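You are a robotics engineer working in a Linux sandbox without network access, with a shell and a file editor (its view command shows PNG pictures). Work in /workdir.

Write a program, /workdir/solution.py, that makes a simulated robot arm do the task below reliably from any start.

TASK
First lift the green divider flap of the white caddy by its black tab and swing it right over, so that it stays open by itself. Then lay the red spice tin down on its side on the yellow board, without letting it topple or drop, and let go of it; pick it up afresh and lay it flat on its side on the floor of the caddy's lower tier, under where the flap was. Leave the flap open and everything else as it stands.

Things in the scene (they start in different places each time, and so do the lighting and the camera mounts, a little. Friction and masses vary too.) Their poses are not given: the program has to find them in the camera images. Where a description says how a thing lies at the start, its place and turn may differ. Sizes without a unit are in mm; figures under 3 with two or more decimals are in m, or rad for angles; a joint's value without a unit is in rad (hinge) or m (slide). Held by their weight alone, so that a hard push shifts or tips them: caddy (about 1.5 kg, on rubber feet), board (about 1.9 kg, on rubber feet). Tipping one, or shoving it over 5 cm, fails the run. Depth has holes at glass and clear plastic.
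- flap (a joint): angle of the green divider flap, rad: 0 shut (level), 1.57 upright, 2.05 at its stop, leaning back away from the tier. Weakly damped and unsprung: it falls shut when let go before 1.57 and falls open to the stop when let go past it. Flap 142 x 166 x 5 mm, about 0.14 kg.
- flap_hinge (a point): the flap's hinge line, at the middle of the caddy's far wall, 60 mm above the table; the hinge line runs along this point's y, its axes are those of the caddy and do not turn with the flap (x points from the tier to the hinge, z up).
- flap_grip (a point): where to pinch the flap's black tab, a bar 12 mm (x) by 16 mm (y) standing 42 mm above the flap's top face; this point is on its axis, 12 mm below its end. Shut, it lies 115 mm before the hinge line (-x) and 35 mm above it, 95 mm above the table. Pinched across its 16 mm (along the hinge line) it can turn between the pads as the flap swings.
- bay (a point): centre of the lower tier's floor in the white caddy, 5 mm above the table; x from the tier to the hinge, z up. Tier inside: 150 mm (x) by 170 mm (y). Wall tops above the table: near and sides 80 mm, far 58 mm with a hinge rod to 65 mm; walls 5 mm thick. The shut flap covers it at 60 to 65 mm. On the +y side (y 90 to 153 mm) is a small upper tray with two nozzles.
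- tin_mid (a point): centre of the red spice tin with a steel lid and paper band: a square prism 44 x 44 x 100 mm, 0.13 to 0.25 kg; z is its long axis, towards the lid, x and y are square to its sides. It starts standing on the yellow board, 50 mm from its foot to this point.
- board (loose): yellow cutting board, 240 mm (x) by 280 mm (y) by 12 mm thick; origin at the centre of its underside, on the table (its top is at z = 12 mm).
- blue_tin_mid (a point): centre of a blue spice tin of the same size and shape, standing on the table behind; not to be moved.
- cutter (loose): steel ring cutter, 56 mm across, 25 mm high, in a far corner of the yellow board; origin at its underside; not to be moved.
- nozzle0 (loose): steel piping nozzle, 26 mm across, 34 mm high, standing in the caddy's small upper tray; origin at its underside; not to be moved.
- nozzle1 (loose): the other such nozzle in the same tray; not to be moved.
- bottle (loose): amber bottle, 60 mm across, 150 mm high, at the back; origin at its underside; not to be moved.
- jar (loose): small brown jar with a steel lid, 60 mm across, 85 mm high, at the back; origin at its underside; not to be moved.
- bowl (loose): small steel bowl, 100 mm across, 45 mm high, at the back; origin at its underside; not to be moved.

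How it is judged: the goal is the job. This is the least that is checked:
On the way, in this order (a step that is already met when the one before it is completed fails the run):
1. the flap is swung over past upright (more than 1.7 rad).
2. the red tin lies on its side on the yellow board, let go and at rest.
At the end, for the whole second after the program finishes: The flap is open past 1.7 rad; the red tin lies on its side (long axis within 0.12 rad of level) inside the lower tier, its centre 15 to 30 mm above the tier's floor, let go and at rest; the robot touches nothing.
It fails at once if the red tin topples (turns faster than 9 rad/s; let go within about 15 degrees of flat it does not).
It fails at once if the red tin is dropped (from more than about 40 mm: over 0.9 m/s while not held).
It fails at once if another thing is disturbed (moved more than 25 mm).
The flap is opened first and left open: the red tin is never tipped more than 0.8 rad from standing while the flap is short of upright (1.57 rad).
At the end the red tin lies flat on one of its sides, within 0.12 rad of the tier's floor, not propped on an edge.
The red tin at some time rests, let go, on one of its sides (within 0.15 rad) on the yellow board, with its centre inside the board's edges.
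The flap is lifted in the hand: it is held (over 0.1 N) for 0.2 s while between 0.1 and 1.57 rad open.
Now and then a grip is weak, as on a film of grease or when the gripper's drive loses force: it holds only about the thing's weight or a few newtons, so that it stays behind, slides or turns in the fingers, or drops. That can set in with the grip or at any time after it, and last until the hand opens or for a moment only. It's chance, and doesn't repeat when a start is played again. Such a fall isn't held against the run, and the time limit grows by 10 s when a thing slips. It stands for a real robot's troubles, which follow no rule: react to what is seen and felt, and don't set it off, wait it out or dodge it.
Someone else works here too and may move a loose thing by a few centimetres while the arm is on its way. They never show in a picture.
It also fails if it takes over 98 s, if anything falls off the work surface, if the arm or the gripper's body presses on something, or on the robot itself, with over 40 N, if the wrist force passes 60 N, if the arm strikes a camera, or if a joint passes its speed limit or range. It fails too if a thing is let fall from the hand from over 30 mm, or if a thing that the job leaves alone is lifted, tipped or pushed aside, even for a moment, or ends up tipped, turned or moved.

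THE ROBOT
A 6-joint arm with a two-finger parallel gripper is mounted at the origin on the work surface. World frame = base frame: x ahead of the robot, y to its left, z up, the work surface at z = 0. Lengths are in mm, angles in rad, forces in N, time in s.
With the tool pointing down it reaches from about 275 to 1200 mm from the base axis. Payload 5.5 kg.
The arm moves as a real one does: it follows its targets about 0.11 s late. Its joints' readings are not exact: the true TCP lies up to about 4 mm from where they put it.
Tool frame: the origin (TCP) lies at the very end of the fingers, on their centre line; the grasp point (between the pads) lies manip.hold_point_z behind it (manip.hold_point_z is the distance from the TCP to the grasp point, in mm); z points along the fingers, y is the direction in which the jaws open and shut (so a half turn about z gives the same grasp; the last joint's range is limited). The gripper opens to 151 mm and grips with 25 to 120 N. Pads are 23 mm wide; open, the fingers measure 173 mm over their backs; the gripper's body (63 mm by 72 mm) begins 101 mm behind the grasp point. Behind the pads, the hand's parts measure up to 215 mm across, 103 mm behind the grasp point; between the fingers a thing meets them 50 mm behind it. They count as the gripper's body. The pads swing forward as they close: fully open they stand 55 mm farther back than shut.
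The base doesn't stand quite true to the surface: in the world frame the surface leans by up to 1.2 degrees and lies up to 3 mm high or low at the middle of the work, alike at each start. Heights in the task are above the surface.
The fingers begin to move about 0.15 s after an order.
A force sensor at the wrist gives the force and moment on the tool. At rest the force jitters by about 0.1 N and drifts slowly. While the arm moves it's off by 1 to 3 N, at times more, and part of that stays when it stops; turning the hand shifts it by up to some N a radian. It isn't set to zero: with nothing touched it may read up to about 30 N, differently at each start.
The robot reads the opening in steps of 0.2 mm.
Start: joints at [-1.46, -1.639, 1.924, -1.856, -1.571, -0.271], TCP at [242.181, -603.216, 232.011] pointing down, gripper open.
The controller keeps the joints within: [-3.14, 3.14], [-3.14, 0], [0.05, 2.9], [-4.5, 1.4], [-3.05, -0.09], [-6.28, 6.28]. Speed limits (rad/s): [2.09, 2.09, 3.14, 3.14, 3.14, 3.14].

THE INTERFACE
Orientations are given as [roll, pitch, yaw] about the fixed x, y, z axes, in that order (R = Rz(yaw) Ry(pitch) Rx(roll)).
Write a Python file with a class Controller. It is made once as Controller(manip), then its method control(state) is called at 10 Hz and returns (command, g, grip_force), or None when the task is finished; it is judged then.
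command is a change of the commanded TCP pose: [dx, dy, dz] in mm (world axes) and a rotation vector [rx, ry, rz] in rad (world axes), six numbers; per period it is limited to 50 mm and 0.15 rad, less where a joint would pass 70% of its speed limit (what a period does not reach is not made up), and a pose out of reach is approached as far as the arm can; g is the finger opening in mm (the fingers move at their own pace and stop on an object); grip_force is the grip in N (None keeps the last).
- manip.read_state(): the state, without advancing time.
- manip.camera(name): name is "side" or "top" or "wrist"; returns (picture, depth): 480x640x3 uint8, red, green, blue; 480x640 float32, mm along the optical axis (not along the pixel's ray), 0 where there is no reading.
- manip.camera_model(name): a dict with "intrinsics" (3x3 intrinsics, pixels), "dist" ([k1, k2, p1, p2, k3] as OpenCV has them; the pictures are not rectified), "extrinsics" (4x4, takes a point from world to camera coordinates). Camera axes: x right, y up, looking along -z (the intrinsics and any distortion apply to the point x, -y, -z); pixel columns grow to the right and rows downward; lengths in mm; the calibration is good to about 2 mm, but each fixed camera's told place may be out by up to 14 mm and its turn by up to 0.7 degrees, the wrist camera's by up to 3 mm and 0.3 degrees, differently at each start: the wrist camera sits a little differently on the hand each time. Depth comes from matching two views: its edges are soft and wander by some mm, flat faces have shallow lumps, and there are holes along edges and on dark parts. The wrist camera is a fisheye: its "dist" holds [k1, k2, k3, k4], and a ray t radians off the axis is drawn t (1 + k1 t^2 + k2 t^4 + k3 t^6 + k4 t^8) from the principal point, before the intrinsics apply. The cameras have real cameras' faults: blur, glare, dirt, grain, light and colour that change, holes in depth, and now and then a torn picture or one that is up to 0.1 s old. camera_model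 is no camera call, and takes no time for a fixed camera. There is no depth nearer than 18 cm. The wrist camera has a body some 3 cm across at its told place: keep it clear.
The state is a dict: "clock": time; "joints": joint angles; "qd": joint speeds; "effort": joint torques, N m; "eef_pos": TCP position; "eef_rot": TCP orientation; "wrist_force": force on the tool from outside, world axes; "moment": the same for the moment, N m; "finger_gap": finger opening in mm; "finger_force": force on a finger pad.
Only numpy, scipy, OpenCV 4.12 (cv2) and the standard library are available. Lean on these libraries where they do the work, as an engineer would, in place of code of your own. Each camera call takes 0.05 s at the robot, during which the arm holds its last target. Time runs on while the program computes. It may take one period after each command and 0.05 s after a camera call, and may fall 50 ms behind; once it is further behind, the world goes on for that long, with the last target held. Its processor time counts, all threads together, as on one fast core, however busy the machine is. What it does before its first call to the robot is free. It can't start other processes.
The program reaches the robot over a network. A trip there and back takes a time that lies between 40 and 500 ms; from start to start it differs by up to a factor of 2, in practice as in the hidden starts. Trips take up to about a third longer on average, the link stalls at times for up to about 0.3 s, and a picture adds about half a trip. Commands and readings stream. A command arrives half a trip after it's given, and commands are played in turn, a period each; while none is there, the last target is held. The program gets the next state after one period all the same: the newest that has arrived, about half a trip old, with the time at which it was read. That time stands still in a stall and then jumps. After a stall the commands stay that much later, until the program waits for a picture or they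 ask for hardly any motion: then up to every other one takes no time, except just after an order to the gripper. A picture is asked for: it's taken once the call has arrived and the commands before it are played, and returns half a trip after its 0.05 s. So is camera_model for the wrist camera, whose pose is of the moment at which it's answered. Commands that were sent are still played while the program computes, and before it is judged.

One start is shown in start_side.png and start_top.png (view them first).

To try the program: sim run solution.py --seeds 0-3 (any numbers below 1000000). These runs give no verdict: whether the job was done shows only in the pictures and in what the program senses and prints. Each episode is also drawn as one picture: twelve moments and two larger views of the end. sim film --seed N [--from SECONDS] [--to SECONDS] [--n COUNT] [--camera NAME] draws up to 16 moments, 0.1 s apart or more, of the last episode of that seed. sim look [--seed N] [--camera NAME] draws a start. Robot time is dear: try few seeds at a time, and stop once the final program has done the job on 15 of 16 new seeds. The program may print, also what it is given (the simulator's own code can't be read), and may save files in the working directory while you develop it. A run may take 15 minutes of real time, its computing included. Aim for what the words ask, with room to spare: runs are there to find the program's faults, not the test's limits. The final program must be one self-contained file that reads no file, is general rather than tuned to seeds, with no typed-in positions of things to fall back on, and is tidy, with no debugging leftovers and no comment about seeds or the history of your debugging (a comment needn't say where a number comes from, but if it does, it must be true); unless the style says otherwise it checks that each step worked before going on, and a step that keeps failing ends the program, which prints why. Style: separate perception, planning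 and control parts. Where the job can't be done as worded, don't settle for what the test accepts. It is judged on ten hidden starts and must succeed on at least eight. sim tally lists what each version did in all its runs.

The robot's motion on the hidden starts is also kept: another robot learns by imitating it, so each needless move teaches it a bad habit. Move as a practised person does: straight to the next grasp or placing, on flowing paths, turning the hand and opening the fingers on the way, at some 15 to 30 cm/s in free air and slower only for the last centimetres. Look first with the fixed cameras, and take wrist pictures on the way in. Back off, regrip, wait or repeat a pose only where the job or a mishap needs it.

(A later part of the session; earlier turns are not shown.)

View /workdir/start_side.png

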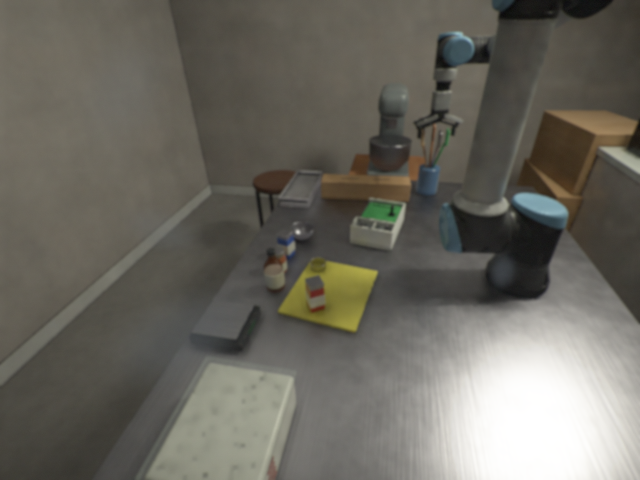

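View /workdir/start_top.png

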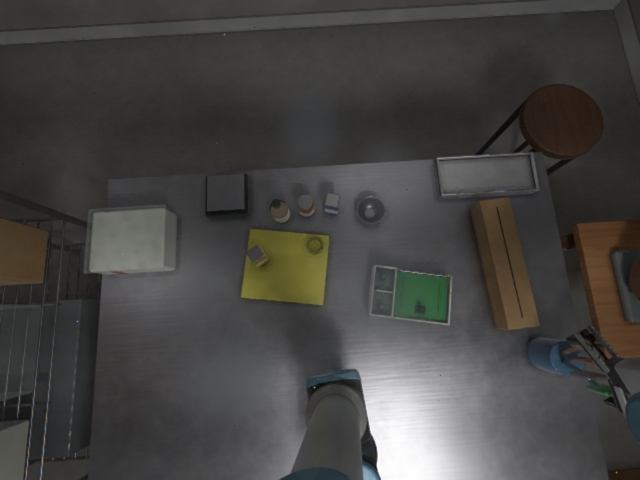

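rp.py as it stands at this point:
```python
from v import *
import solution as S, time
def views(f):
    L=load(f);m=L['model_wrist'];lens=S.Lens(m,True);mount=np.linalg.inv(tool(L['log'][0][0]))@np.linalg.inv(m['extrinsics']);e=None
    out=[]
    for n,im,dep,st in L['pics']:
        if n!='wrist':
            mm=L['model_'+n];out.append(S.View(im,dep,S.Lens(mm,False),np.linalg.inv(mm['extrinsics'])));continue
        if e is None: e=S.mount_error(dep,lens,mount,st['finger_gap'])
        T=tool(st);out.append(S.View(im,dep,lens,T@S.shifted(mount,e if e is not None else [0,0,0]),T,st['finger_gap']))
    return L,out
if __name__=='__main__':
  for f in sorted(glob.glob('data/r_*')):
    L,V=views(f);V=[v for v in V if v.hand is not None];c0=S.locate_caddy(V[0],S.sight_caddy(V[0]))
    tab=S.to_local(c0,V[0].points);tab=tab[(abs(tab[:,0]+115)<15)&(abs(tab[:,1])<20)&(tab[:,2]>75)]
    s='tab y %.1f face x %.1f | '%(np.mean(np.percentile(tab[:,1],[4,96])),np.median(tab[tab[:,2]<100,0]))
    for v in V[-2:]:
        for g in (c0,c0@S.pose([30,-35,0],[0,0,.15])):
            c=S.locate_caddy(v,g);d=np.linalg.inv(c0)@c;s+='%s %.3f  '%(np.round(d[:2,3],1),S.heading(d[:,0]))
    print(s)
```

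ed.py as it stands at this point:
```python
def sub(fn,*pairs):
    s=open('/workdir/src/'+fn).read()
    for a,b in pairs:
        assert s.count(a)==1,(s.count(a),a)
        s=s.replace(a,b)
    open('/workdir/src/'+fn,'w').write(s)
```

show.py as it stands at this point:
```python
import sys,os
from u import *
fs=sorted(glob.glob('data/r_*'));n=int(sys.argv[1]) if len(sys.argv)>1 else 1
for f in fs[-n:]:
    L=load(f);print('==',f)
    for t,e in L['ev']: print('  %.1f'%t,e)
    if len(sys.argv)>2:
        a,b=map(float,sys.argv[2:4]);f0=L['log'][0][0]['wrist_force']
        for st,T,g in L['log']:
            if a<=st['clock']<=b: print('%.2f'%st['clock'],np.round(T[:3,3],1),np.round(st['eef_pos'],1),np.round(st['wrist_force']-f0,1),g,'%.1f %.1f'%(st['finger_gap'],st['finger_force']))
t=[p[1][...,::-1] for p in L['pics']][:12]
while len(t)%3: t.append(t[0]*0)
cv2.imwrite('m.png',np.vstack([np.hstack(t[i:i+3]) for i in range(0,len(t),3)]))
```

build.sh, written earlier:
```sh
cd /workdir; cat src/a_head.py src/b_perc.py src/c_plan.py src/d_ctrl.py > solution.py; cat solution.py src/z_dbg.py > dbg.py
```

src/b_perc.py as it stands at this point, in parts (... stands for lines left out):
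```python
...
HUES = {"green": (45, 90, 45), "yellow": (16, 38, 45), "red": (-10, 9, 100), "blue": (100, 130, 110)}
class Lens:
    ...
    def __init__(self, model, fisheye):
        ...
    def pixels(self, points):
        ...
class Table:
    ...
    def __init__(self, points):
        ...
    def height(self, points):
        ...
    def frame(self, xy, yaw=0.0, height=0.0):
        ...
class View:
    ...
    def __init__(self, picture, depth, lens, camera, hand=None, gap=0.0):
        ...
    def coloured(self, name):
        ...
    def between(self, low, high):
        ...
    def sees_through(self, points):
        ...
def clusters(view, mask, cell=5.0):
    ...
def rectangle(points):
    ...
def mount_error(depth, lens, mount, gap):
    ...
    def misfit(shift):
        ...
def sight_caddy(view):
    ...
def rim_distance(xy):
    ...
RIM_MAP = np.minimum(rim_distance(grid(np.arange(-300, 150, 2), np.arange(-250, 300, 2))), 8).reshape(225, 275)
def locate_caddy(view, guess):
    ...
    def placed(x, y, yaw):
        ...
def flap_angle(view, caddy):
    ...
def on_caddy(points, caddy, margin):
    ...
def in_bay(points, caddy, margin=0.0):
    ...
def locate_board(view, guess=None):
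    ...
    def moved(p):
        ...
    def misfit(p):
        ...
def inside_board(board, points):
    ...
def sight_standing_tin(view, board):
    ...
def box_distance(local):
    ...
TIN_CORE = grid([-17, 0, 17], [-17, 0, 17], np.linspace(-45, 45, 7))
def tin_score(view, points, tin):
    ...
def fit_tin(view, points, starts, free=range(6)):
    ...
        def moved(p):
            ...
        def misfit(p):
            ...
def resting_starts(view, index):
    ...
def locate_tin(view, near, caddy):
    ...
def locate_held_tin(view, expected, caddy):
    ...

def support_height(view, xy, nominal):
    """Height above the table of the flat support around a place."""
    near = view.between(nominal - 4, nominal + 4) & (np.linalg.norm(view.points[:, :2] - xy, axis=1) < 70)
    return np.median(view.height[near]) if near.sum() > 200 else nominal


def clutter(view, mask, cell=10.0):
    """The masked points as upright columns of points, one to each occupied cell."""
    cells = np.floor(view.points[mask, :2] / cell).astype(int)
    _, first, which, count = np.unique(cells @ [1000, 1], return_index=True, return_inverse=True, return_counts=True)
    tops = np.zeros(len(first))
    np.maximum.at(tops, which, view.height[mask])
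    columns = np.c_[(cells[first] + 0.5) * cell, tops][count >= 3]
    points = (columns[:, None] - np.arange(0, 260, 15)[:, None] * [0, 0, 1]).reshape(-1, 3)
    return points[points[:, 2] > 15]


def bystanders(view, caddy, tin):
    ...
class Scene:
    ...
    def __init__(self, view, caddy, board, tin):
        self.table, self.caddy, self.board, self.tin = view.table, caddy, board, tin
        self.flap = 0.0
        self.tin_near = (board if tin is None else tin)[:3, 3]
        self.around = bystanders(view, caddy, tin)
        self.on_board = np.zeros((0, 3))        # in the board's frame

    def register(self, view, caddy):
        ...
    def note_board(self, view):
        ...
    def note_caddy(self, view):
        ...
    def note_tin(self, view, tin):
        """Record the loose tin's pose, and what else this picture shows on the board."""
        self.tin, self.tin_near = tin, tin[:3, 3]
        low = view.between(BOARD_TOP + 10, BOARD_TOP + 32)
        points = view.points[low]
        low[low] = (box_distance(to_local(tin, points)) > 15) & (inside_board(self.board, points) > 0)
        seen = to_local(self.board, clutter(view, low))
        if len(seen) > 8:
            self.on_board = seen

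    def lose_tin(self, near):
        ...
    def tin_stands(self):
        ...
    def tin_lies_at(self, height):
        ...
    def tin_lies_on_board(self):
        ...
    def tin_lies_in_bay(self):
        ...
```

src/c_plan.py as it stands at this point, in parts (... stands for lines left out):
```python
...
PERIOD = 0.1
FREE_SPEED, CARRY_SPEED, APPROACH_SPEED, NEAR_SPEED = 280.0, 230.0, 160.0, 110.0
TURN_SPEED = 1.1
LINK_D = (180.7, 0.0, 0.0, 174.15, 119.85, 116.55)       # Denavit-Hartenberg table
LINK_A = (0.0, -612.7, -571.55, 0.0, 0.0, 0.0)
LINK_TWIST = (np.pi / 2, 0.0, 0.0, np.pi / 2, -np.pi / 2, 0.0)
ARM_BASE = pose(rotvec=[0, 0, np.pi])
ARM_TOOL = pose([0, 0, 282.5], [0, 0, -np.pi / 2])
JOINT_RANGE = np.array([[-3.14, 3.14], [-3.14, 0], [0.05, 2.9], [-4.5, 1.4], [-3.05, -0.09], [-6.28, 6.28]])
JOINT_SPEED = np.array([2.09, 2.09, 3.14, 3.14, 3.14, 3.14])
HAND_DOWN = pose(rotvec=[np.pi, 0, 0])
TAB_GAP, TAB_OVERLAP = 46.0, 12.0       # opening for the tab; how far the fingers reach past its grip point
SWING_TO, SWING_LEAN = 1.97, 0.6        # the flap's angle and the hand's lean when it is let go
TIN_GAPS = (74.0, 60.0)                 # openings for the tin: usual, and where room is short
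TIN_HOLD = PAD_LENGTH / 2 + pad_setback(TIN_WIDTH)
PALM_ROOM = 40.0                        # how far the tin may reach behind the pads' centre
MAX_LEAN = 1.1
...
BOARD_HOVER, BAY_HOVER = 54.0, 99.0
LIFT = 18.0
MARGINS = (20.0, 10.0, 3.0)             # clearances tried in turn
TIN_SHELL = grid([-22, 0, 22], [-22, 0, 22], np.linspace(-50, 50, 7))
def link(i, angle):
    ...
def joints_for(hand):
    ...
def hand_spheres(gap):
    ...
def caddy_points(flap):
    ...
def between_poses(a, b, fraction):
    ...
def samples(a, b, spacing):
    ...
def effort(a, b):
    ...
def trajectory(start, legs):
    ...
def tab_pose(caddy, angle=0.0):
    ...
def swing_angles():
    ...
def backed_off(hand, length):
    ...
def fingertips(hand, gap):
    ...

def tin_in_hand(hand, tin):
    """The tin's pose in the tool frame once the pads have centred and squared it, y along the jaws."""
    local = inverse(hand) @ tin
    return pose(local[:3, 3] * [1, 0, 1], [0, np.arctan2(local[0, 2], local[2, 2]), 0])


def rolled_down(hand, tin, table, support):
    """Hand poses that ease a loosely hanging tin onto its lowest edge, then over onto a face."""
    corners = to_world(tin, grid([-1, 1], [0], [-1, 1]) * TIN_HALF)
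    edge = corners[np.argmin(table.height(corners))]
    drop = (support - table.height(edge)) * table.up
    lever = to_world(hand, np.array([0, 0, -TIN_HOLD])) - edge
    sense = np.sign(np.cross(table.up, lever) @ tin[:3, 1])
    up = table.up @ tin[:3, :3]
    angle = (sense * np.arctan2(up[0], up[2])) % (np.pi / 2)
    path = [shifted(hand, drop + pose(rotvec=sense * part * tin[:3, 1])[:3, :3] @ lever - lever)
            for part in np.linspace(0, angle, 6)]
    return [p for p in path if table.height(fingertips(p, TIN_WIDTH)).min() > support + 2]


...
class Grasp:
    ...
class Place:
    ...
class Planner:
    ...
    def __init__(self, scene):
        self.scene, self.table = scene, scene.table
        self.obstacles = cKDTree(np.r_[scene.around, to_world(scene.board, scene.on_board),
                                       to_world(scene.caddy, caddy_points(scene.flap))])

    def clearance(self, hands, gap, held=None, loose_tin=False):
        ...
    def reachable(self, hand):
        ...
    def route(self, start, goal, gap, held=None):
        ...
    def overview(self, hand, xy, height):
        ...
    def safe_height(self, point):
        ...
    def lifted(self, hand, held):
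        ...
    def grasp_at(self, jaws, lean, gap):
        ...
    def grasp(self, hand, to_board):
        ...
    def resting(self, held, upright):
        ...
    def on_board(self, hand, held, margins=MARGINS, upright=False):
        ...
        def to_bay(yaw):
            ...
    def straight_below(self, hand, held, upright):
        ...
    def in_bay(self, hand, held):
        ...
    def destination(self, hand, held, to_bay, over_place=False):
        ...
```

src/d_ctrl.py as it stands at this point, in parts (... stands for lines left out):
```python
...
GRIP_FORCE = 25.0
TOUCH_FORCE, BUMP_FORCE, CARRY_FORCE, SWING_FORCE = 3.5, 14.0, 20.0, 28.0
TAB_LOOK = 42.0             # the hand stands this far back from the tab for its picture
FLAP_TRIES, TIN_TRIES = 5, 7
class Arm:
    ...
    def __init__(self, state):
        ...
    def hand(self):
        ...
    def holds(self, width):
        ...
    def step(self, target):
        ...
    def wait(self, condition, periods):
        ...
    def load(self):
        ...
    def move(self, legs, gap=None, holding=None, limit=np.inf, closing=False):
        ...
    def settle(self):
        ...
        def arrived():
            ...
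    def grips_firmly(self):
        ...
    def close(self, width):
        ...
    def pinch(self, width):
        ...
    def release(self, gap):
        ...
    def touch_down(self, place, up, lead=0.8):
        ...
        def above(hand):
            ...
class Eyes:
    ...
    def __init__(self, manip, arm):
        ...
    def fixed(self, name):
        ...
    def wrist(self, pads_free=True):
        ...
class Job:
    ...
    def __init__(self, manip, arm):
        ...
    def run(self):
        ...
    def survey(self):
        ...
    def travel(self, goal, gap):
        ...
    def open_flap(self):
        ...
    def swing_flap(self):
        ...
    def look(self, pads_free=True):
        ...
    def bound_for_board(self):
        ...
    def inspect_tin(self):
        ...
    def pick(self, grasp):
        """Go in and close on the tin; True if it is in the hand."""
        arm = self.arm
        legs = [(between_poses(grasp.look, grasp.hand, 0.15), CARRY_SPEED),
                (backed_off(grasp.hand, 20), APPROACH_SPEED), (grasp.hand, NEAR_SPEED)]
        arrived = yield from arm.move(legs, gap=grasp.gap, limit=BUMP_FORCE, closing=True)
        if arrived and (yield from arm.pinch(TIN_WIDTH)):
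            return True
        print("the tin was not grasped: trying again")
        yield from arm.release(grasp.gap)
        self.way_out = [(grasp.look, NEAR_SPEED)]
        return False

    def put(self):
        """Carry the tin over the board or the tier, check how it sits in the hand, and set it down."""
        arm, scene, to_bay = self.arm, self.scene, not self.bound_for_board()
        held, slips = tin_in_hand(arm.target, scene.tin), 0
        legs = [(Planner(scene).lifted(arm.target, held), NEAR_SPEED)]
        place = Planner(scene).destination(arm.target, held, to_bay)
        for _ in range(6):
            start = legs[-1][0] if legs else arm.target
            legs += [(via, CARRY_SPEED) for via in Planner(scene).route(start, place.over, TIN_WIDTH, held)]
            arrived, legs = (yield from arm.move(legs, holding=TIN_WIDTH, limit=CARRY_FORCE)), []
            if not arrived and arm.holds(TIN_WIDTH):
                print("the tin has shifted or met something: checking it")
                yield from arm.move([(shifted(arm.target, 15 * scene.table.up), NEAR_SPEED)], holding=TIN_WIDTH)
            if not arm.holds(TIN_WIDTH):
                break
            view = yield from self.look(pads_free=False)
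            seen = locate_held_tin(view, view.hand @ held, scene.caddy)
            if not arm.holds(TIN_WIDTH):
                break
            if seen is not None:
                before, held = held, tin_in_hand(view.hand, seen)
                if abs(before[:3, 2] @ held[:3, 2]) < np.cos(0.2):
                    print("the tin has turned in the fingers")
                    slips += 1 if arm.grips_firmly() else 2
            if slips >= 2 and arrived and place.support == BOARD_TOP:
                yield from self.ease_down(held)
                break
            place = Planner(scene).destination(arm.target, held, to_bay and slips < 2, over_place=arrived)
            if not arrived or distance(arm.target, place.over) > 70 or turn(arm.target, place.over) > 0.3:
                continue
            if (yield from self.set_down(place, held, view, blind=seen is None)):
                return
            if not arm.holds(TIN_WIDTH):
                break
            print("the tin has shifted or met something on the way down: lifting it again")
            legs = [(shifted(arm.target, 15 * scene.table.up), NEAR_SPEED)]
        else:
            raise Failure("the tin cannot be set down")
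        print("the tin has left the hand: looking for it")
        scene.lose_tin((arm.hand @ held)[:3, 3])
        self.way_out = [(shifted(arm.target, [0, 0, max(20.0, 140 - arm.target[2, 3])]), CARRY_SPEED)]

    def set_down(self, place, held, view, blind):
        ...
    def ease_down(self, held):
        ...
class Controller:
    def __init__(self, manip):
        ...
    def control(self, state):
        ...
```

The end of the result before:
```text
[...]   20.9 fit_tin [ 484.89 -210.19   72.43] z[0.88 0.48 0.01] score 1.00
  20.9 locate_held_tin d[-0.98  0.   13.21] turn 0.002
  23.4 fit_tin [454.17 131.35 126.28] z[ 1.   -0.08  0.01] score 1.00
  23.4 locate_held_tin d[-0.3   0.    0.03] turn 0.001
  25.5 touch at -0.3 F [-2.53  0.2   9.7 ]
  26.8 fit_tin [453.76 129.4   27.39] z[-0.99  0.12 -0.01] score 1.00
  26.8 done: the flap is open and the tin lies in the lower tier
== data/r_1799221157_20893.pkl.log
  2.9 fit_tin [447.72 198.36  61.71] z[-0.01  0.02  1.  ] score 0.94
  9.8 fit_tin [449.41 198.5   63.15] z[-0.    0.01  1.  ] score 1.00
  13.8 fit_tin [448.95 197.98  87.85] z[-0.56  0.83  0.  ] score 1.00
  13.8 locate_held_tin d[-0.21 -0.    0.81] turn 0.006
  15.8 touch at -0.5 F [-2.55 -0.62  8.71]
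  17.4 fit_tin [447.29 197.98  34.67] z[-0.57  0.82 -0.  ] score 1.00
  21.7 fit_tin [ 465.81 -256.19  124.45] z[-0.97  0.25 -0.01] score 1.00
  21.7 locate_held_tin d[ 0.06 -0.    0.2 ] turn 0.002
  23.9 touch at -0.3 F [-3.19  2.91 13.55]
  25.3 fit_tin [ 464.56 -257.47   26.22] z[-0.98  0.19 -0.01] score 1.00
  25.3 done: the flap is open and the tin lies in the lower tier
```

```bash
cd /workdir; cat > audit.py <<'E'
from rp import *
import sys
from scipy.spatial import cKDTree
for f in sorted(glob.glob('data/r_*'))[-int(sys.argv[1]):]:
    L,V=views(f);W=[v for v in V if v.hand is not None]
    if len(W)<5: continue
    c=S.sight_caddy(V[0]);b=S.locate_board(V[0])
    if c is None or b is None: print(f,'top partial');continue
    t0=S.sight_standing_tin(V[0],b);sc=S.Scene(V[0],c,b,t0)
    c1=S.locate_caddy(W[0],S.sight_caddy(W[0]));sc.register(W[0],c1);b1=sc.board;c2=S.locate_caddy(W[-1],c1);b2=S.locate_board(W[-1],b1)
    tree=cKDTree(sc.around);best=(1e9,0)
    for st,T,g in L['log']:
        if st['clock']<1.5: continue
        sp=S.hand_spheres(st['finger_gap']);d=(tree.query(S.to_world(tool(st),sp[:,:3]))[0]-sp[:,3]).min();best=min(best,(d,st['clock']))
    new=[]
    for v in W:
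        m=v.between(35,170)&~S.on_caddy(v.points,c1,15)&(S.inside_board(sc.board,v.points)<-5)&(np.linalg.norm(v.points-v.hand[:3,3],axis=1)>90)&(v.points[:,0]<880)&(abs(v.points[:,1])<430)
        P=S.clutter(v,m);P=P[P[:,2]>35];new.append(int((tree.query(P)[0]>22).sum()) if len(P) else 0)
    print(f[7:24],'top err caddy',(c1-c)[:2,3].round(),'tin',None if t0 is None else (sc.tin-t0)[:2,3].round(),'caddy moved',(c2-c1)[:2,3].round(1),'board',None if b2 is None else (b2-b1)[:2,3].round(1),'clear %.0f at %.1f'%best,new)
E
OMP_NUM_THREADS=1 python3 audit.py 30
```

View /workdir/pics/film_27_11.png

```text
1799220470_4193.p top err caddy [-8. -3.] tin [-6. -6.] caddy moved [-0.4 -0.5] board [-1.1 -0.8] clear 28 at 12.4 [1, 0, 0, 0, 3, 1]
1799220537_5257.p top err caddy [-4.  8.] tin [-4. 12.] caddy moved [-0.1  0.2] board [0.2 0.2] clear 65 at 10.6 [6, 0, 2, 1, 4, 3]
1799220538_5252.p top err caddy [  5. -19.] tin [  3. -19.] caddy moved [-0.7 -0.4] board [-2.4  0.7] clear 53 at 9.7 [8, 3, 5, 3, 4, 6]
1799220540_5261.p top err caddy [ 7. -6.] tin [10. -4.] caddy moved [-0.2 -0.3] board [-1.   0.1] clear 78 at 8.4 [7, 0, 4, 4, 7, 5]
1799220541_5254.p top err caddy [-14.  -7.] tin [-10.  -7.] caddy moved [-0.5  0.2] board [-0.3 -0.5] clear 57 at 8.3 [7, 0, 10, 8, 5, 6]
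1799220568_6700.p top err caddy [2. 1.] tin [-2. -0.] caddy moved [-0.2 -0.4] board [0.3 0. ] clear 25 at 10.5 [4, 0, 1, 0, 5, 2]
1799220790_10693. top err caddy [ 7. -1.] tin [5. 3.] caddy moved [ 0.1 -1.4] board [-1.6  0.4] clear 58 at 16.8 [1, 2, 0, 2, 3, 3, 2]
1799220936_14662. top err caddy [-3.  0.] tin [-0.  2.] caddy moved [ 0.3 -0.6] board [-0.9 -0.5] clear 61 at 31.5 [6, 0, 0, 0, 0, 0, 0, 0, 6, 9, 8]
1799220985_15833. top err caddy [-2.  2.] tin [-2.  4.] caddy moved [ 0.7 -0.8] board [ 0.9 -0. ] clear 37 at 20.0 [0, 16, 8, 4, 3, 3]
data/r_1799221035_16919.pkl.log top partial
1799221086_18199. top err caddy [ 1. -6.] tin [ 1. -5.] caddy moved [-0.4 -0.5] board [-0.6 -0.5] clear 21 at 11.8 [4, 13, 4, 5, 4, 4]
1799221122_19259. top err caddy [-1. -9.] tin [ -3. -10.] caddy moved [-0.8 -0.7] board [0. 0.] clear 48 at 11.4 [4, 0, 0, 0, 5, 7]
1799221122_19260. top err caddy [16. -4.] tin [14. -4.] caddy moved [-0.2 -0.4] board [-0.7 -0.7] clear 78 at 12.9 [3, 0, 7, 0, 6, 6]
1799221122_19261. top err caddy [-14. -10.] tin [-8. -2.] caddy moved [ 0.  -0.3] board [-0.5  0.7] clear 28 at 11.4 [5, 0, 2, 3, 7, 8]
1799221122_19264. top err caddy [ -1. -11.] tin [ -1. -12.] caddy moved [ 0.3 -0.7] board [ 0.4 -1.1] clear 81 at 9.9 [0, 0, 1, 1, 0, 0]
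1799221155_20780. top err caddy [ -0. -10.] tin [ -0. -10.] caddy moved [-0.4 -0.2] board [-0.   0.7] clear 56 at 3.1 [9, 8, 5, 6, 4, 8]
1799221156_20864. top err caddy [7. 9.] tin [6. 8.] caddy moved [ 0.  -0.2] board [-0.8  0.5] clear 41 at 10.9 [4, 0, 0, 0, 6, 7]
1799221156_20867. top err caddy [ 14. -15.] tin [ 14. -15.] caddy moved [-0.7 -0.9] board [-1.6 -0.7] clear 80 at 8.1 [3, 0, 1, 0, 1, 3, 3]
1799221157_20893. top err caddy [-6. -8.] tin [-4. -9.] caddy moved [-0.2  0.1] board [-0.1  0.6] clear 135 at 1.5 [5, 0, 6, 1, 6, 6]
```

```text
The path /workdir/pics/film_27_11.png does not exist. Please provide a valid path.
```

```bash
cd /workdir; python3 - <<'E'
from ed import sub
sub('b_perc.py',
('''        self.on_board = np.zeros((0, 3))        # in the board's frame
''','''        self.nearby = np.zeros((0, 3))          # the same things as the wrist camera last saw them
        self.on_board = np.zeros((0, 3))        # in the board's frame
'''),
('''        """Record the loose tin's pose, and what else this picture shows on the board."""
        self.tin, self.tin_near = tin, tin[:3, 3]
        low = view.between(BOARD_TOP + 10, BOARD_TOP + 32)
        points = view.points[low]
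        low[low] = (box_distance(to_local(tin, points)) > 15) & (inside_board(self.board, points) > 0)
        seen = to_local(self.board, clutter(view, low))
        if len(seen) > 8:
            self.on_board = seen
''','''        """Record the loose tin's pose, and what else this picture shows on the board and beside it."""
        self.tin, self.tin_near = tin, tin[:3, 3]
        index = np.flatnonzero(view.between(BOARD_TOP + 10, BOTTLE_TOP + 10))
        index = index[box_distance(to_local(tin, view.points[index])) > 15]
        points, height = view.points[index], view.height[index]
        over_board = inside_board(self.board, points) > 0
        seen = clutter(view, index[over_board & (height < BOARD_TOP + 32)])
        if len(seen) > 8:
            self.on_board = to_local(self.board, seen)
        apart = ~on_caddy(points, self.caddy, 15) & (np.linalg.norm(points - view.hand[:3, 3], axis=1) > 90)
        self.nearby = clutter(view, index[apart & ~over_board & (height > 35)])

    def obstacles(self):
        return np.r_[self.around, self.nearby, to_world(self.board, self.on_board)]
'''),
('''    """The masked points as upright''','''    """The selected points as upright'''),
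("def clutter(view, mask, cell=10.0):","def clutter(view, selection, cell=10.0):"),
("view.points[mask, :2] / cell).astype(int)\n    _, first","view.points[selection, :2] / cell).astype(int)\n    _, first"),
("which, view.height[mask])","which, view.height[selection])"),
)
sub('c_plan.py',("cKDTree(np.r_[scene.around, to_world(scene.board, scene.on_board),\n                                       to_world(scene.caddy, caddy_points(scene.flap))])","cKDTree(np.r_[scene.obstacles(), to_world(scene.caddy, caddy_points(scene.flap))])"),
('''def rolled_down(''','''def pads_touch(held):
    """Whether a tin with this pose in the tool frame reaches in between the pads."""
    return box_distance(to_local(held, np.array([[0, 0, -TIN_HOLD]])))[0] < PAD_LENGTH / 2 + 3


def rolled_down('''))
sub('d_ctrl.py',
('''                before, held = held, tin_in_hand(view.hand, seen)
''','''                before, held = held, tin_in_hand(view.hand, seen)
                if not pads_touch(held):
                    break
'''),
('''        legs = [(between_poses(grasp.look, grasp.hand, 0.15), CARRY_SPEED),
''','''        aligned = distance(arm.target, grasp.look) < 15      # if not, line up above the tin first
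        legs = [(between_poses(grasp.look, grasp.hand, 0.15 if aligned else 0.0), CARRY_SPEED),
'''))
E
sh build.sh; cat dbg.py > inj3.py; cat >> inj3.py <<'E'
_of=Job.open_flap
def _of2(s):
    s.scene.caddy=shifted(s.scene.caddy,[25,-30,0])
    yield from _of(s)
    sc=s.scene; sc.tin=shifted(sc.tin,[-25,32,0])@pose(rotvec=[0,0,.3]); sc.tin_near=sc.tin[:3,3]; sc.board=shifted(sc.board,[-25,32,0])
Job.open_flap=_of2
_sd=Job.set_down
def _sd2(s,place,*a,**k):
    r=yield from _sd(s,place,*a,**k)
    if place.support==BOARD_TOP: s.scene.caddy=shifted(s.scene.caddy,[-28,25,0])
    return r
Job.set_down=_sd2
E
sim run inj3.py --seeds 19; python3 show.py 1 | grep -v mount; ls pics | tail -30
```

```text
seed 19: ran (27.17 s, 0.46 s of it while the program computed)
  peaks (forces smoothed over 0.04 s; joint_speed as a share of its limit): {'wrist_N': 15.45, 'joint_speed': 0.44}
  printed:
    25.6 done: the flap is open and the tin lies in the lower tier
    /workdir/data/r_1799221265_27882.pkl
seed 19 drawn, picture: /workdir/pics/film_35_19.png
1 run
== data/r_1799221265_27882.pkl.log
  0.0 locate_board [427.61 303.28] 0.019
  3.0 locate_caddy [ 587.06 -199.59    0.81] -0.263
  3.0 flap_angle 0.06
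  3.0 fit_tin [392.66 232.2   60.76] z[-0.    0.02  1.  ] score 0.98
  3.0 locate_board [416.93 287.44] 0.015
  10.1 locate_board [419.67 288.4 ] 0.012
  10.1 locate_caddy None
  10.1 flap_angle None
  10.1 fit_tin [393.2  232.35  62.14] z[-0.02 -0.    1.  ] score 1.00
  14.3 locate_board [423.58 290.53] 0.012
  14.3 locate_caddy [ 587.33 -199.43    4.85] -0.267
  14.3 flap_angle 2.03
  14.3 fit_tin [392.73 232.    86.91] z[-0.8   0.61 -0.01] score 1.00
  14.3 locate_held_tin d[-0.32  0.    1.19] turn 0.001
  14.3 support_height 12.8
  16.6 touch at -1.2 F [-3.69 -0.33 11.92]
  18.3 locate_board [419.23 288.54] 0.015
  18.3 locate_caddy None
  18.3 flap_angle None
  18.3 fit_tin [392.18 233.11  33.77] z[-0.78  0.62 -0.01] score 1.00
  22.4 locate_board [417.18 288.04] 0.008
  22.4 locate_caddy [ 586.42 -200.16    0.6 ] -0.262
  22.4 flap_angle 2.06
  22.4 fit_tin [ 487.62 -155.62  125.49] z[-0.97  0.26 -0.01] score 1.00
  22.4 locate_held_tin d[-0.41 -0.    0.5 ] turn 0.003
  22.4 support_height 5.4
  24.3 touch at 1.2 F [-2.89  1.95 13.35]
  25.6 locate_board [417.6  287.87] 0.013
  25.6 locate_caddy [ 586.6  -200.08    0.28] -0.262
  25.6 flap_angle 2.05
  25.6 fit_tin [ 516.06 -180.6    26.78] z[-0.97  0.24 -0.01] score 1.00
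  25.6 done: the flap is open and the tin lies in the lower tier
film_13_0.png
film_14_0.png
film_19_1.png
film_19_2.png
film_19_3.png
film_19_4.png
film_19_5.png
film_20_6.png
film_21_7.png
film_22_7.png
film_23_7.png
film_24_8.png
film_25_9.png
film_26_10.png
film_34_11.png
film_34_12.png
film_34_13.png
film_34_14.png
film_34_15.png
film_34_16.png
film_34_17.png
film_34_18.png
film_35_19.png
look_1.png
look_2.png
look_3.png
look_4.png
part_0_7.png
part_1_7.png
```

View /workdir/pics/film_34_11.png

```bash
cd /workdir; sed -n '/^# Control/,$p' solution.py; awk 'length>120{print FILENAME": "FNR}' solution.py; python3 -m pyflakes solution.py 2>&1 | head; wc -l solution.py
```

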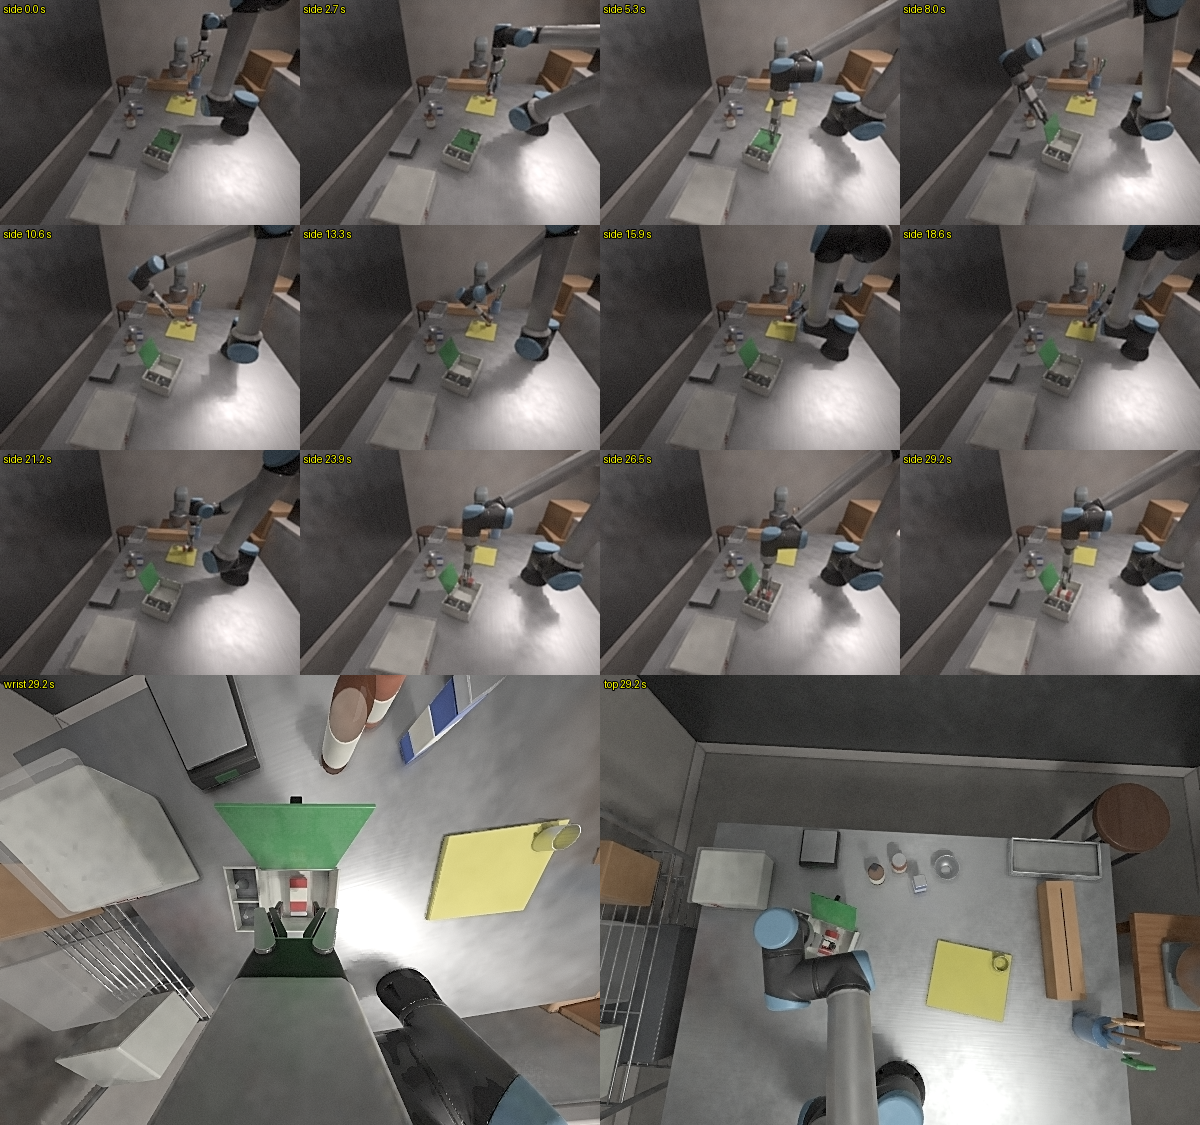

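```text
# Control
# ----------------------------------------------------------------------------

GRIP_FORCE = 25.0
TOUCH_FORCE, BUMP_FORCE, CARRY_FORCE, SWING_FORCE = 3.5, 14.0, 20.0, 28.0
TAB_LOOK = 42.0             # the hand stands this far back from the tab for its picture
FLAP_TRIES, TIN_TRIES = 5, 7


class Arm:
    """Motion primitives; each is a generator that yields one command per period."""

    def __init__(self, state):
        self.state = state
        self.target = self.hand
        self.gap = state["finger_gap"]
        self.force_zero = np.array(state["wrist_force"])

    @property
    def hand(self):
        return pose(self.state["eef_pos"], Rotation.from_euler("xyz", self.state["eef_rot"]).as_rotvec())

    def holds(self, width):
        return abs(self.state["finger_gap"] - width) < 5

    def step(self, target):
        rotvec = Rotation.from_matrix(target[:3, :3] @ self.target[:3, :3].T).as_rotvec()
        command = np.r_[target[:3, 3] - self.target[:3, 3], rotvec]
        self.target = target
        yield command, self.gap, GRIP_FORCE

    def wait(self, condition, periods):
        """Hold still until the condition is met; False if it is not met in time."""
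        for _ in range(periods):
            if condition():
                return True
            yield from self.step(self.target)
        return condition()

    def load(self):
        """Force on the hand, counted from when it last stood still and touched nothing."""
        return np.array(self.state["wrist_force"]) - self.force_zero

    def move(self, legs, gap=None, holding=None, limit=np.inf, closing=False):
        """Follow (pose, speed) legs, setting the fingers on the way and, if closing, at the end.

        Stops and returns False if the load passes the limit, or if a thing of width `holding`
        is lost or is caught again after the grip has sagged.
        """
        path, sagged = trajectory(self.target, legs), False
        for i, target in enumerate(path):
            if gap is not None and i >= min(4, len(path) // 3):
                self.gap = gap
            if closing and distance(target, path[-1]) < 2:
                self.gap = 0.0
            if np.linalg.norm(self.load()) > limit:
                yield from self.step(backed_off(self.hand, 2.0))
                return False
            if holding is not None:
                if not self.holds(holding) or (sagged and self.grips_firmly()):
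                    yield from self.step(between_poses(self.target, target, 0.4))
                    return False
                sagged = not self.grips_firmly()
            yield from self.step(target)
        return True

    def settle(self):
        """Wait until the arm will be still at its target by the time a picture is taken."""
        def arrived():
            return distance(self.hand, self.target) < 2.5 and turn(self.hand, self.target) < 0.012

        yield from self.step(self.target)
        if not (yield from self.wait(arrived, 15)):
            self.target = self.hand

    def grips_firmly(self):
        return self.state["finger_force"] > 0.6 * GRIP_FORCE

    def close(self, width):
        """Close the fingers until they stop; True if they stop on something of this width."""
        self.gap, last = 0.0, self.state
        for _ in range(25):
            yield from self.step(self.target)
            now = self.state
            if now["finger_gap"] < width - 6:
                return False
            still = now["clock"] > last["clock"] + 0.04 and abs(now["finger_gap"] - last["finger_gap"]) < 0.3
            if self.grips_firmly() or (still and self.holds(width)):
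                return self.holds(width)
            last = now
        return False

    def pinch(self, width):
        """Grip a thing of this width, a second time if the first grip feels weak; True if it is held."""
        if not (yield from self.close(width)):
            return False
        if self.grips_firmly():
            return True
        print("the grip feels weak: gripping again")
        yield from self.release(width + 16)
        return (yield from self.close(width))

    def release(self, gap):
        start = self.state["finger_gap"]
        self.gap = gap
        if not (yield from self.wait(lambda: self.state["finger_gap"] > min(start + 2, gap - 2), 30)):
            raise Failure("the fingers do not open")

    def touch_down(self, place, up, lead=0.8):
        """Creep down to a resting pose until the support is felt, leading the arm by no more than `lead`."""
        def above(hand):
            return (hand[:3, 3] - place[:3, 3]) @ up

        for _ in range(200):
            if self.load() @ up > TOUCH_FORCE + 1 or above(self.hand) < -2.5 or not self.holds(TIN_WIDTH):
                break
            lower = max(above(self.target) - lead / 2, above(self.hand) - lead)
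            yield from self.step(shifted(place, min(lower, above(self.target)) * up))
        yield from self.step(shifted(place, (above(self.hand) + 0.1) * up))


class Eyes:
    """Takes pictures and turns them into views."""

    def __init__(self, manip, arm):
        self.manip, self.arm = manip, arm
        model = manip.camera_model("wrist")
        self.lens = Lens(model, fisheye=True)
        self.mount = inverse(arm.hand) @ inverse(np.array(model["extrinsics"]))
        self.mount_errors = []

    def fixed(self, name):
        model = self.manip.camera_model(name)
        return View(*self.manip.camera(name), Lens(model, fisheye=False), inverse(np.array(model["extrinsics"])))

    def wrist(self, pads_free=True):
        yield from self.arm.settle()
        picture, depth = self.manip.camera("wrist")
        self.arm.state = self.manip.read_state()
        if np.linalg.norm(self.arm.load()) < CARRY_FORCE or pads_free:
            self.arm.force_zero = np.array(self.arm.state["wrist_force"])
        hand, gap = self.arm.target, self.arm.state["finger_gap"]
        if pads_free and len(self.mount_errors) < 3:
            error = mount_error(depth, self.lens, self.mount, gap)
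            if error is not None:
                self.mount_errors.append(error)
        mount = shifted(self.mount, np.mean(self.mount_errors or [np.zeros(3)], axis=0))
        return View(picture, depth, self.lens, hand @ mount, hand, gap)


class Job:
    """The task's steps, each checked before the next begins."""

    def __init__(self, manip, arm):
        self.arm, self.eyes = arm, Eyes(manip, arm)
        self.scene = None
        self.laid = False       # whether the tin has been seen lying loose on the board
        self.way_out = []       # legs that lead the next move clear of where the hand is

    def run(self):
        self.scene = self.survey()
        # The hand starts among tall things: it leaves upwards and out of its open side.
        self.way_out = [(self.arm.target @ pose([-40, 0, -50]), CARRY_SPEED)]
        yield from self.open_flap()
        for grasps in range(TIN_TRIES + 1):
            grasp = yield from self.inspect_tin()
            if grasp is None:
                print("done: the flap is open and the tin lies in the lower tier")
                return
            if grasps < TIN_TRIES and (yield from self.pick(grasp)):
                yield from self.put()
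        raise Failure("the tin could not be stowed in %d grasps" % TIN_TRIES)

    def survey(self):
        """Find things with the fixed cameras; what one picture does not show, the next may."""
        overhead = caddy = board = tin = None
        for count, name in enumerate(("top", "side", "top", "side")):
            view = self.eyes.fixed(name)
            overhead = overhead or view
            caddy = sight_caddy(view) if caddy is None else caddy
            seen = locate_board(view)
            board = seen if board is None else board
            if tin is None and board is not None:
                tin = sight_standing_tin(view, board if seen is None else seen)
            if caddy is not None and board is not None and (tin is not None or count > 0):
                return Scene(overhead, caddy, board, tin)
        raise Failure("the fixed cameras do not show the caddy and the board")

    def travel(self, goal, gap):
        """Move the empty hand to a pose in one flowing path."""
        legs, self.way_out = self.way_out, []
        start = legs[-1][0] if legs else self.arm.target
        legs += [(via, FREE_SPEED) for via in Planner(self.scene).route(start, goal, gap)]
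        yield from self.arm.move(legs, gap=gap)

    def open_flap(self):
        arm, scene = self.arm, self.scene
        look, registered = backed_off(tab_pose(scene.caddy), TAB_LOOK), False
        for _ in range(FLAP_TRIES):
            yield from self.travel(look, TAB_GAP)
            view = yield from self.eyes.wrist()
            rough = sight_caddy(view)
            caddy = locate_caddy(view, scene.caddy if rough is None else rough)
            angle = None if caddy is None else flap_angle(view, caddy)
            if angle is None:
                print("the caddy is not in clear view: looking from higher up")
                look = shifted(look, [0, 0, 40])
                continue
            if not registered:
                scene.register(view, caddy)
                registered = True
            scene.caddy = caddy
            if angle > FLAP_OPEN or (yield from self.swing_flap()):
                scene.flap = FLAP_STOP
                return
            # The flap may have fallen either way: look from where the hand clears it in both cases.
            print("the tab was not held: looking at the flap again")
            yield from arm.release(TAB_GAP)
            look, out = backed_off(tab_pose(caddy), 140), backed_off(arm.target, 30)
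            self.way_out = [(out, NEAR_SPEED), (shifted(out, [0, 0, max(0, look[2, 3] - out[2, 3])]), FREE_SPEED)]
        raise Failure("the flap could not be opened")

    def swing_flap(self):
        """Pinch the tab and carry it over, yielding to forces across its arc; True if held throughout."""
        arm, caddy = self.arm, self.scene.caddy
        grip = tab_pose(caddy)
        legs = [(backed_off(grip, TAB_LOOK - 10), CARRY_SPEED), (grip, NEAR_SPEED)]
        arrived = yield from arm.move(legs, limit=BUMP_FORCE, closing=True)
        if not (arrived and (yield from arm.pinch(TAB_WIDTH))):
            return False
        give = np.zeros(3)
        for angle in swing_angles():
            load = arm.load()
            if not arm.holds(TAB_WIDTH) or np.linalg.norm(load) > SWING_FORCE:
                return False
            along = np.cross(caddy[:3, 1], arm.hand[:3, 3] - to_world(caddy, HINGE))
            load -= along * (load @ along) / (along @ along)
            size = np.linalg.norm(load)
            if size > TOUCH_FORCE:
                give += load / size * min(0.03 * (size - TOUCH_FORCE), 0.5)
            yield from arm.step(shifted(tab_pose(caddy, angle), give))
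        if not arm.holds(TAB_WIDTH):
            return False
        yield from arm.release(TAB_GAP)
        self.way_out = [(backed_off(arm.target, 55), CARRY_SPEED)]
        return True

    def look(self, pads_free=True):
        """Take a wrist picture, bring the scene up to date and make sure that the flap is still open."""
        view = yield from self.eyes.wrist(pads_free)
        self.scene.note_board(view)
        self.scene.note_caddy(view)
        angle = flap_angle(view, self.scene.caddy)
        if angle is not None and angle < 1.0:
            raise Failure("the flap has fallen shut")
        return view

    def bound_for_board(self):
        return self.scene.tin_stands() or not (self.laid or self.scene.tin_lies_on_board())

    def inspect_tin(self):
        """Bring the hand before the tin and look at it; the grasp to take, or None if it is stowed."""
        arm, scene, misses = self.arm, self.scene, 0
        for _ in range(6):
            planner = Planner(scene)
            if scene.tin is None:
                xy = scene.tin_near[:2] - 30 * misses * arm.target[:2, 0]
                yield from self.travel(planner.overview(arm.target, xy, 150 + 30 * misses), TIN_GAPS[0])
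            elif self.laid and scene.tin_lies_in_bay():
                yield from self.travel(planner.overview(arm.target, scene.tin[:2, 3], RIM_TOP + 20), arm.gap)
            else:
                grasp = planner.grasp(arm.target, self.bound_for_board())
                yield from self.travel(grasp.look, grasp.gap)
            view = yield from self.look()
            tin = locate_tin(view, scene.tin_near, scene.caddy)
            if tin is None:
                print("the tin is not in view: searching")
                scene.lose_tin(scene.tin_near)
                misses += 1
                continue
            scene.note_tin(view, tin)
            self.laid = self.laid or scene.tin_lies_on_board()
            if self.laid and scene.tin_lies_in_bay():
                return None
            grasp = Planner(scene).grasp(arm.target, self.bound_for_board())
            if distance(arm.target, grasp.look) < 70 and turn(arm.target, grasp.look) < 0.6:
                return grasp
        raise Failure("the tin cannot be found")

    def pick(self, grasp):
        """Go in and close on the tin; True if it is in the hand."""
        arm = self.arm
        aligned = distance(arm.target, grasp.look) < 15      # if not, line up above the tin first
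        legs = [(between_poses(grasp.look, grasp.hand, 0.15 if aligned else 0.0), CARRY_SPEED),
                (backed_off(grasp.hand, 20), APPROACH_SPEED), (grasp.hand, NEAR_SPEED)]
        arrived = yield from arm.move(legs, gap=grasp.gap, limit=BUMP_FORCE, closing=True)
        if arrived and (yield from arm.pinch(TIN_WIDTH)):
            return True
        print("the tin was not grasped: trying again")
        yield from arm.release(grasp.gap)
        self.way_out = [(grasp.look, NEAR_SPEED)]
        return False

    def put(self):
        """Carry the tin over the board or the tier, check how it sits in the hand, and set it down."""
        arm, scene, to_bay = self.arm, self.scene, not self.bound_for_board()
        held, slips = tin_in_hand(arm.target, scene.tin), 0
        legs = [(Planner(scene).lifted(arm.target, held), NEAR_SPEED)]
        place = Planner(scene).destination(arm.target, held, to_bay)
        for _ in range(6):
            start = legs[-1][0] if legs else arm.target
            legs += [(via, CARRY_SPEED) for via in Planner(scene).route(start, place.over, TIN_WIDTH, held)]
            arrived, legs = (yield from arm.move(legs, holding=TIN_WIDTH, limit=CARRY_FORCE)), []
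            if not arrived and arm.holds(TIN_WIDTH):
                print("the tin has shifted or met something: checking it")
                yield from arm.move([(shifted(arm.target, 15 * scene.table.up), NEAR_SPEED)], holding=TIN_WIDTH)
            if not arm.holds(TIN_WIDTH):
                break
            view = yield from self.look(pads_free=False)
            seen = locate_held_tin(view, view.hand @ held, scene.caddy)
            if not arm.holds(TIN_WIDTH):
                break
            if seen is not None:
                before, held = held, tin_in_hand(view.hand, seen)
                if not pads_touch(held):
                    break
                if abs(before[:3, 2] @ held[:3, 2]) < np.cos(0.2):
                    print("the tin has turned in the fingers")
                    slips += 1 if arm.grips_firmly() else 2
            if slips >= 2 and arrived and place.support == BOARD_TOP:
                yield from self.ease_down(held)
                break
            place = Planner(scene).destination(arm.target, held, to_bay and slips < 2, over_place=arrived)
            if not arrived or distance(arm.target, place.over) > 70 or turn(arm.target, place.over) > 0.3:
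                continue
            if (yield from self.set_down(place, held, view, blind=seen is None)):
                return
            if not arm.holds(TIN_WIDTH):
                break
            print("the tin has shifted or met something on the way down: lifting it again")
            legs = [(shifted(arm.target, 15 * scene.table.up), NEAR_SPEED)]
        else:
            raise Failure("the tin cannot be set down")
        print("the tin has left the hand: looking for it")
        scene.lose_tin((arm.hand @ held)[:3, 3])
        self.way_out = [(shifted(arm.target, [0, 0, max(20.0, 140 - arm.target[2, 3])]), CARRY_SPEED)]

    def set_down(self, place, held, view, blind):
        """Lower the tin until its support is felt and let go; False if it is lost or meets something."""
        arm, up, tin = self.arm, view.table.up, place.hand @ held
        underside = view.table.height(tin[:3, 3]) - tin_reach(tin, up)
        goal = shifted(place.hand, (support_height(view, tin[:2, 3], place.support) - underside) * up)
        if blind:
            print("the tin is not seen clearly in the hand: lowering it by feel")
            legs = [(place.over, NEAR_SPEED), (shifted(goal, BOARD_HOVER * up), NEAR_SPEED)]
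        else:
            legs = [(shifted(place.over, -10 * up), CARRY_SPEED), (shifted(goal, 20 * up), APPROACH_SPEED),
                    (shifted(goal, 6 * up), 70.0), (shifted(goal, 0.6 * up), 25.0)]
        if not (yield from arm.move(legs, holding=TIN_WIDTH, limit=BUMP_FORCE)):
            return False
        yield from arm.touch_down(goal, up, lead=1.6 if blind else 0.8)
        if not arm.holds(TIN_WIDTH):
            return False
        self.scene.tin = arm.target @ held
        self.scene.tin_near = self.scene.tin[:3, 3]
        yield from arm.release(TIN_GAPS[0] if place.support == BOARD_TOP else TIN_GAPS[1])
        return True

    def ease_down(self, held):
        """Put down on the board a tin that swings loosely between the pads."""
        arm = self.arm
        path = rolled_down(arm.target, arm.target @ held, self.scene.table, BOARD_TOP)
        if path:
            yield from arm.move([(hand, 45.0) for hand in path], holding=TIN_WIDTH, limit=BUMP_FORCE)
        yield from arm.settle()
        yield from arm.release(TIN_GAPS[0])


class Controller:
    def __init__(self, manip):
        self.manip = manip
        self.arm = self.steps = None

    def control(self, state):
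        if self.steps is None:
            self.arm = Arm(state)
            self.steps = Job(self.manip, self.arm).run()
        self.arm.state = state
        try:
            return next(self.steps, None)
        except Failure as reason:
            print("stopped:", reason)
            return None
1298 solution.py
```

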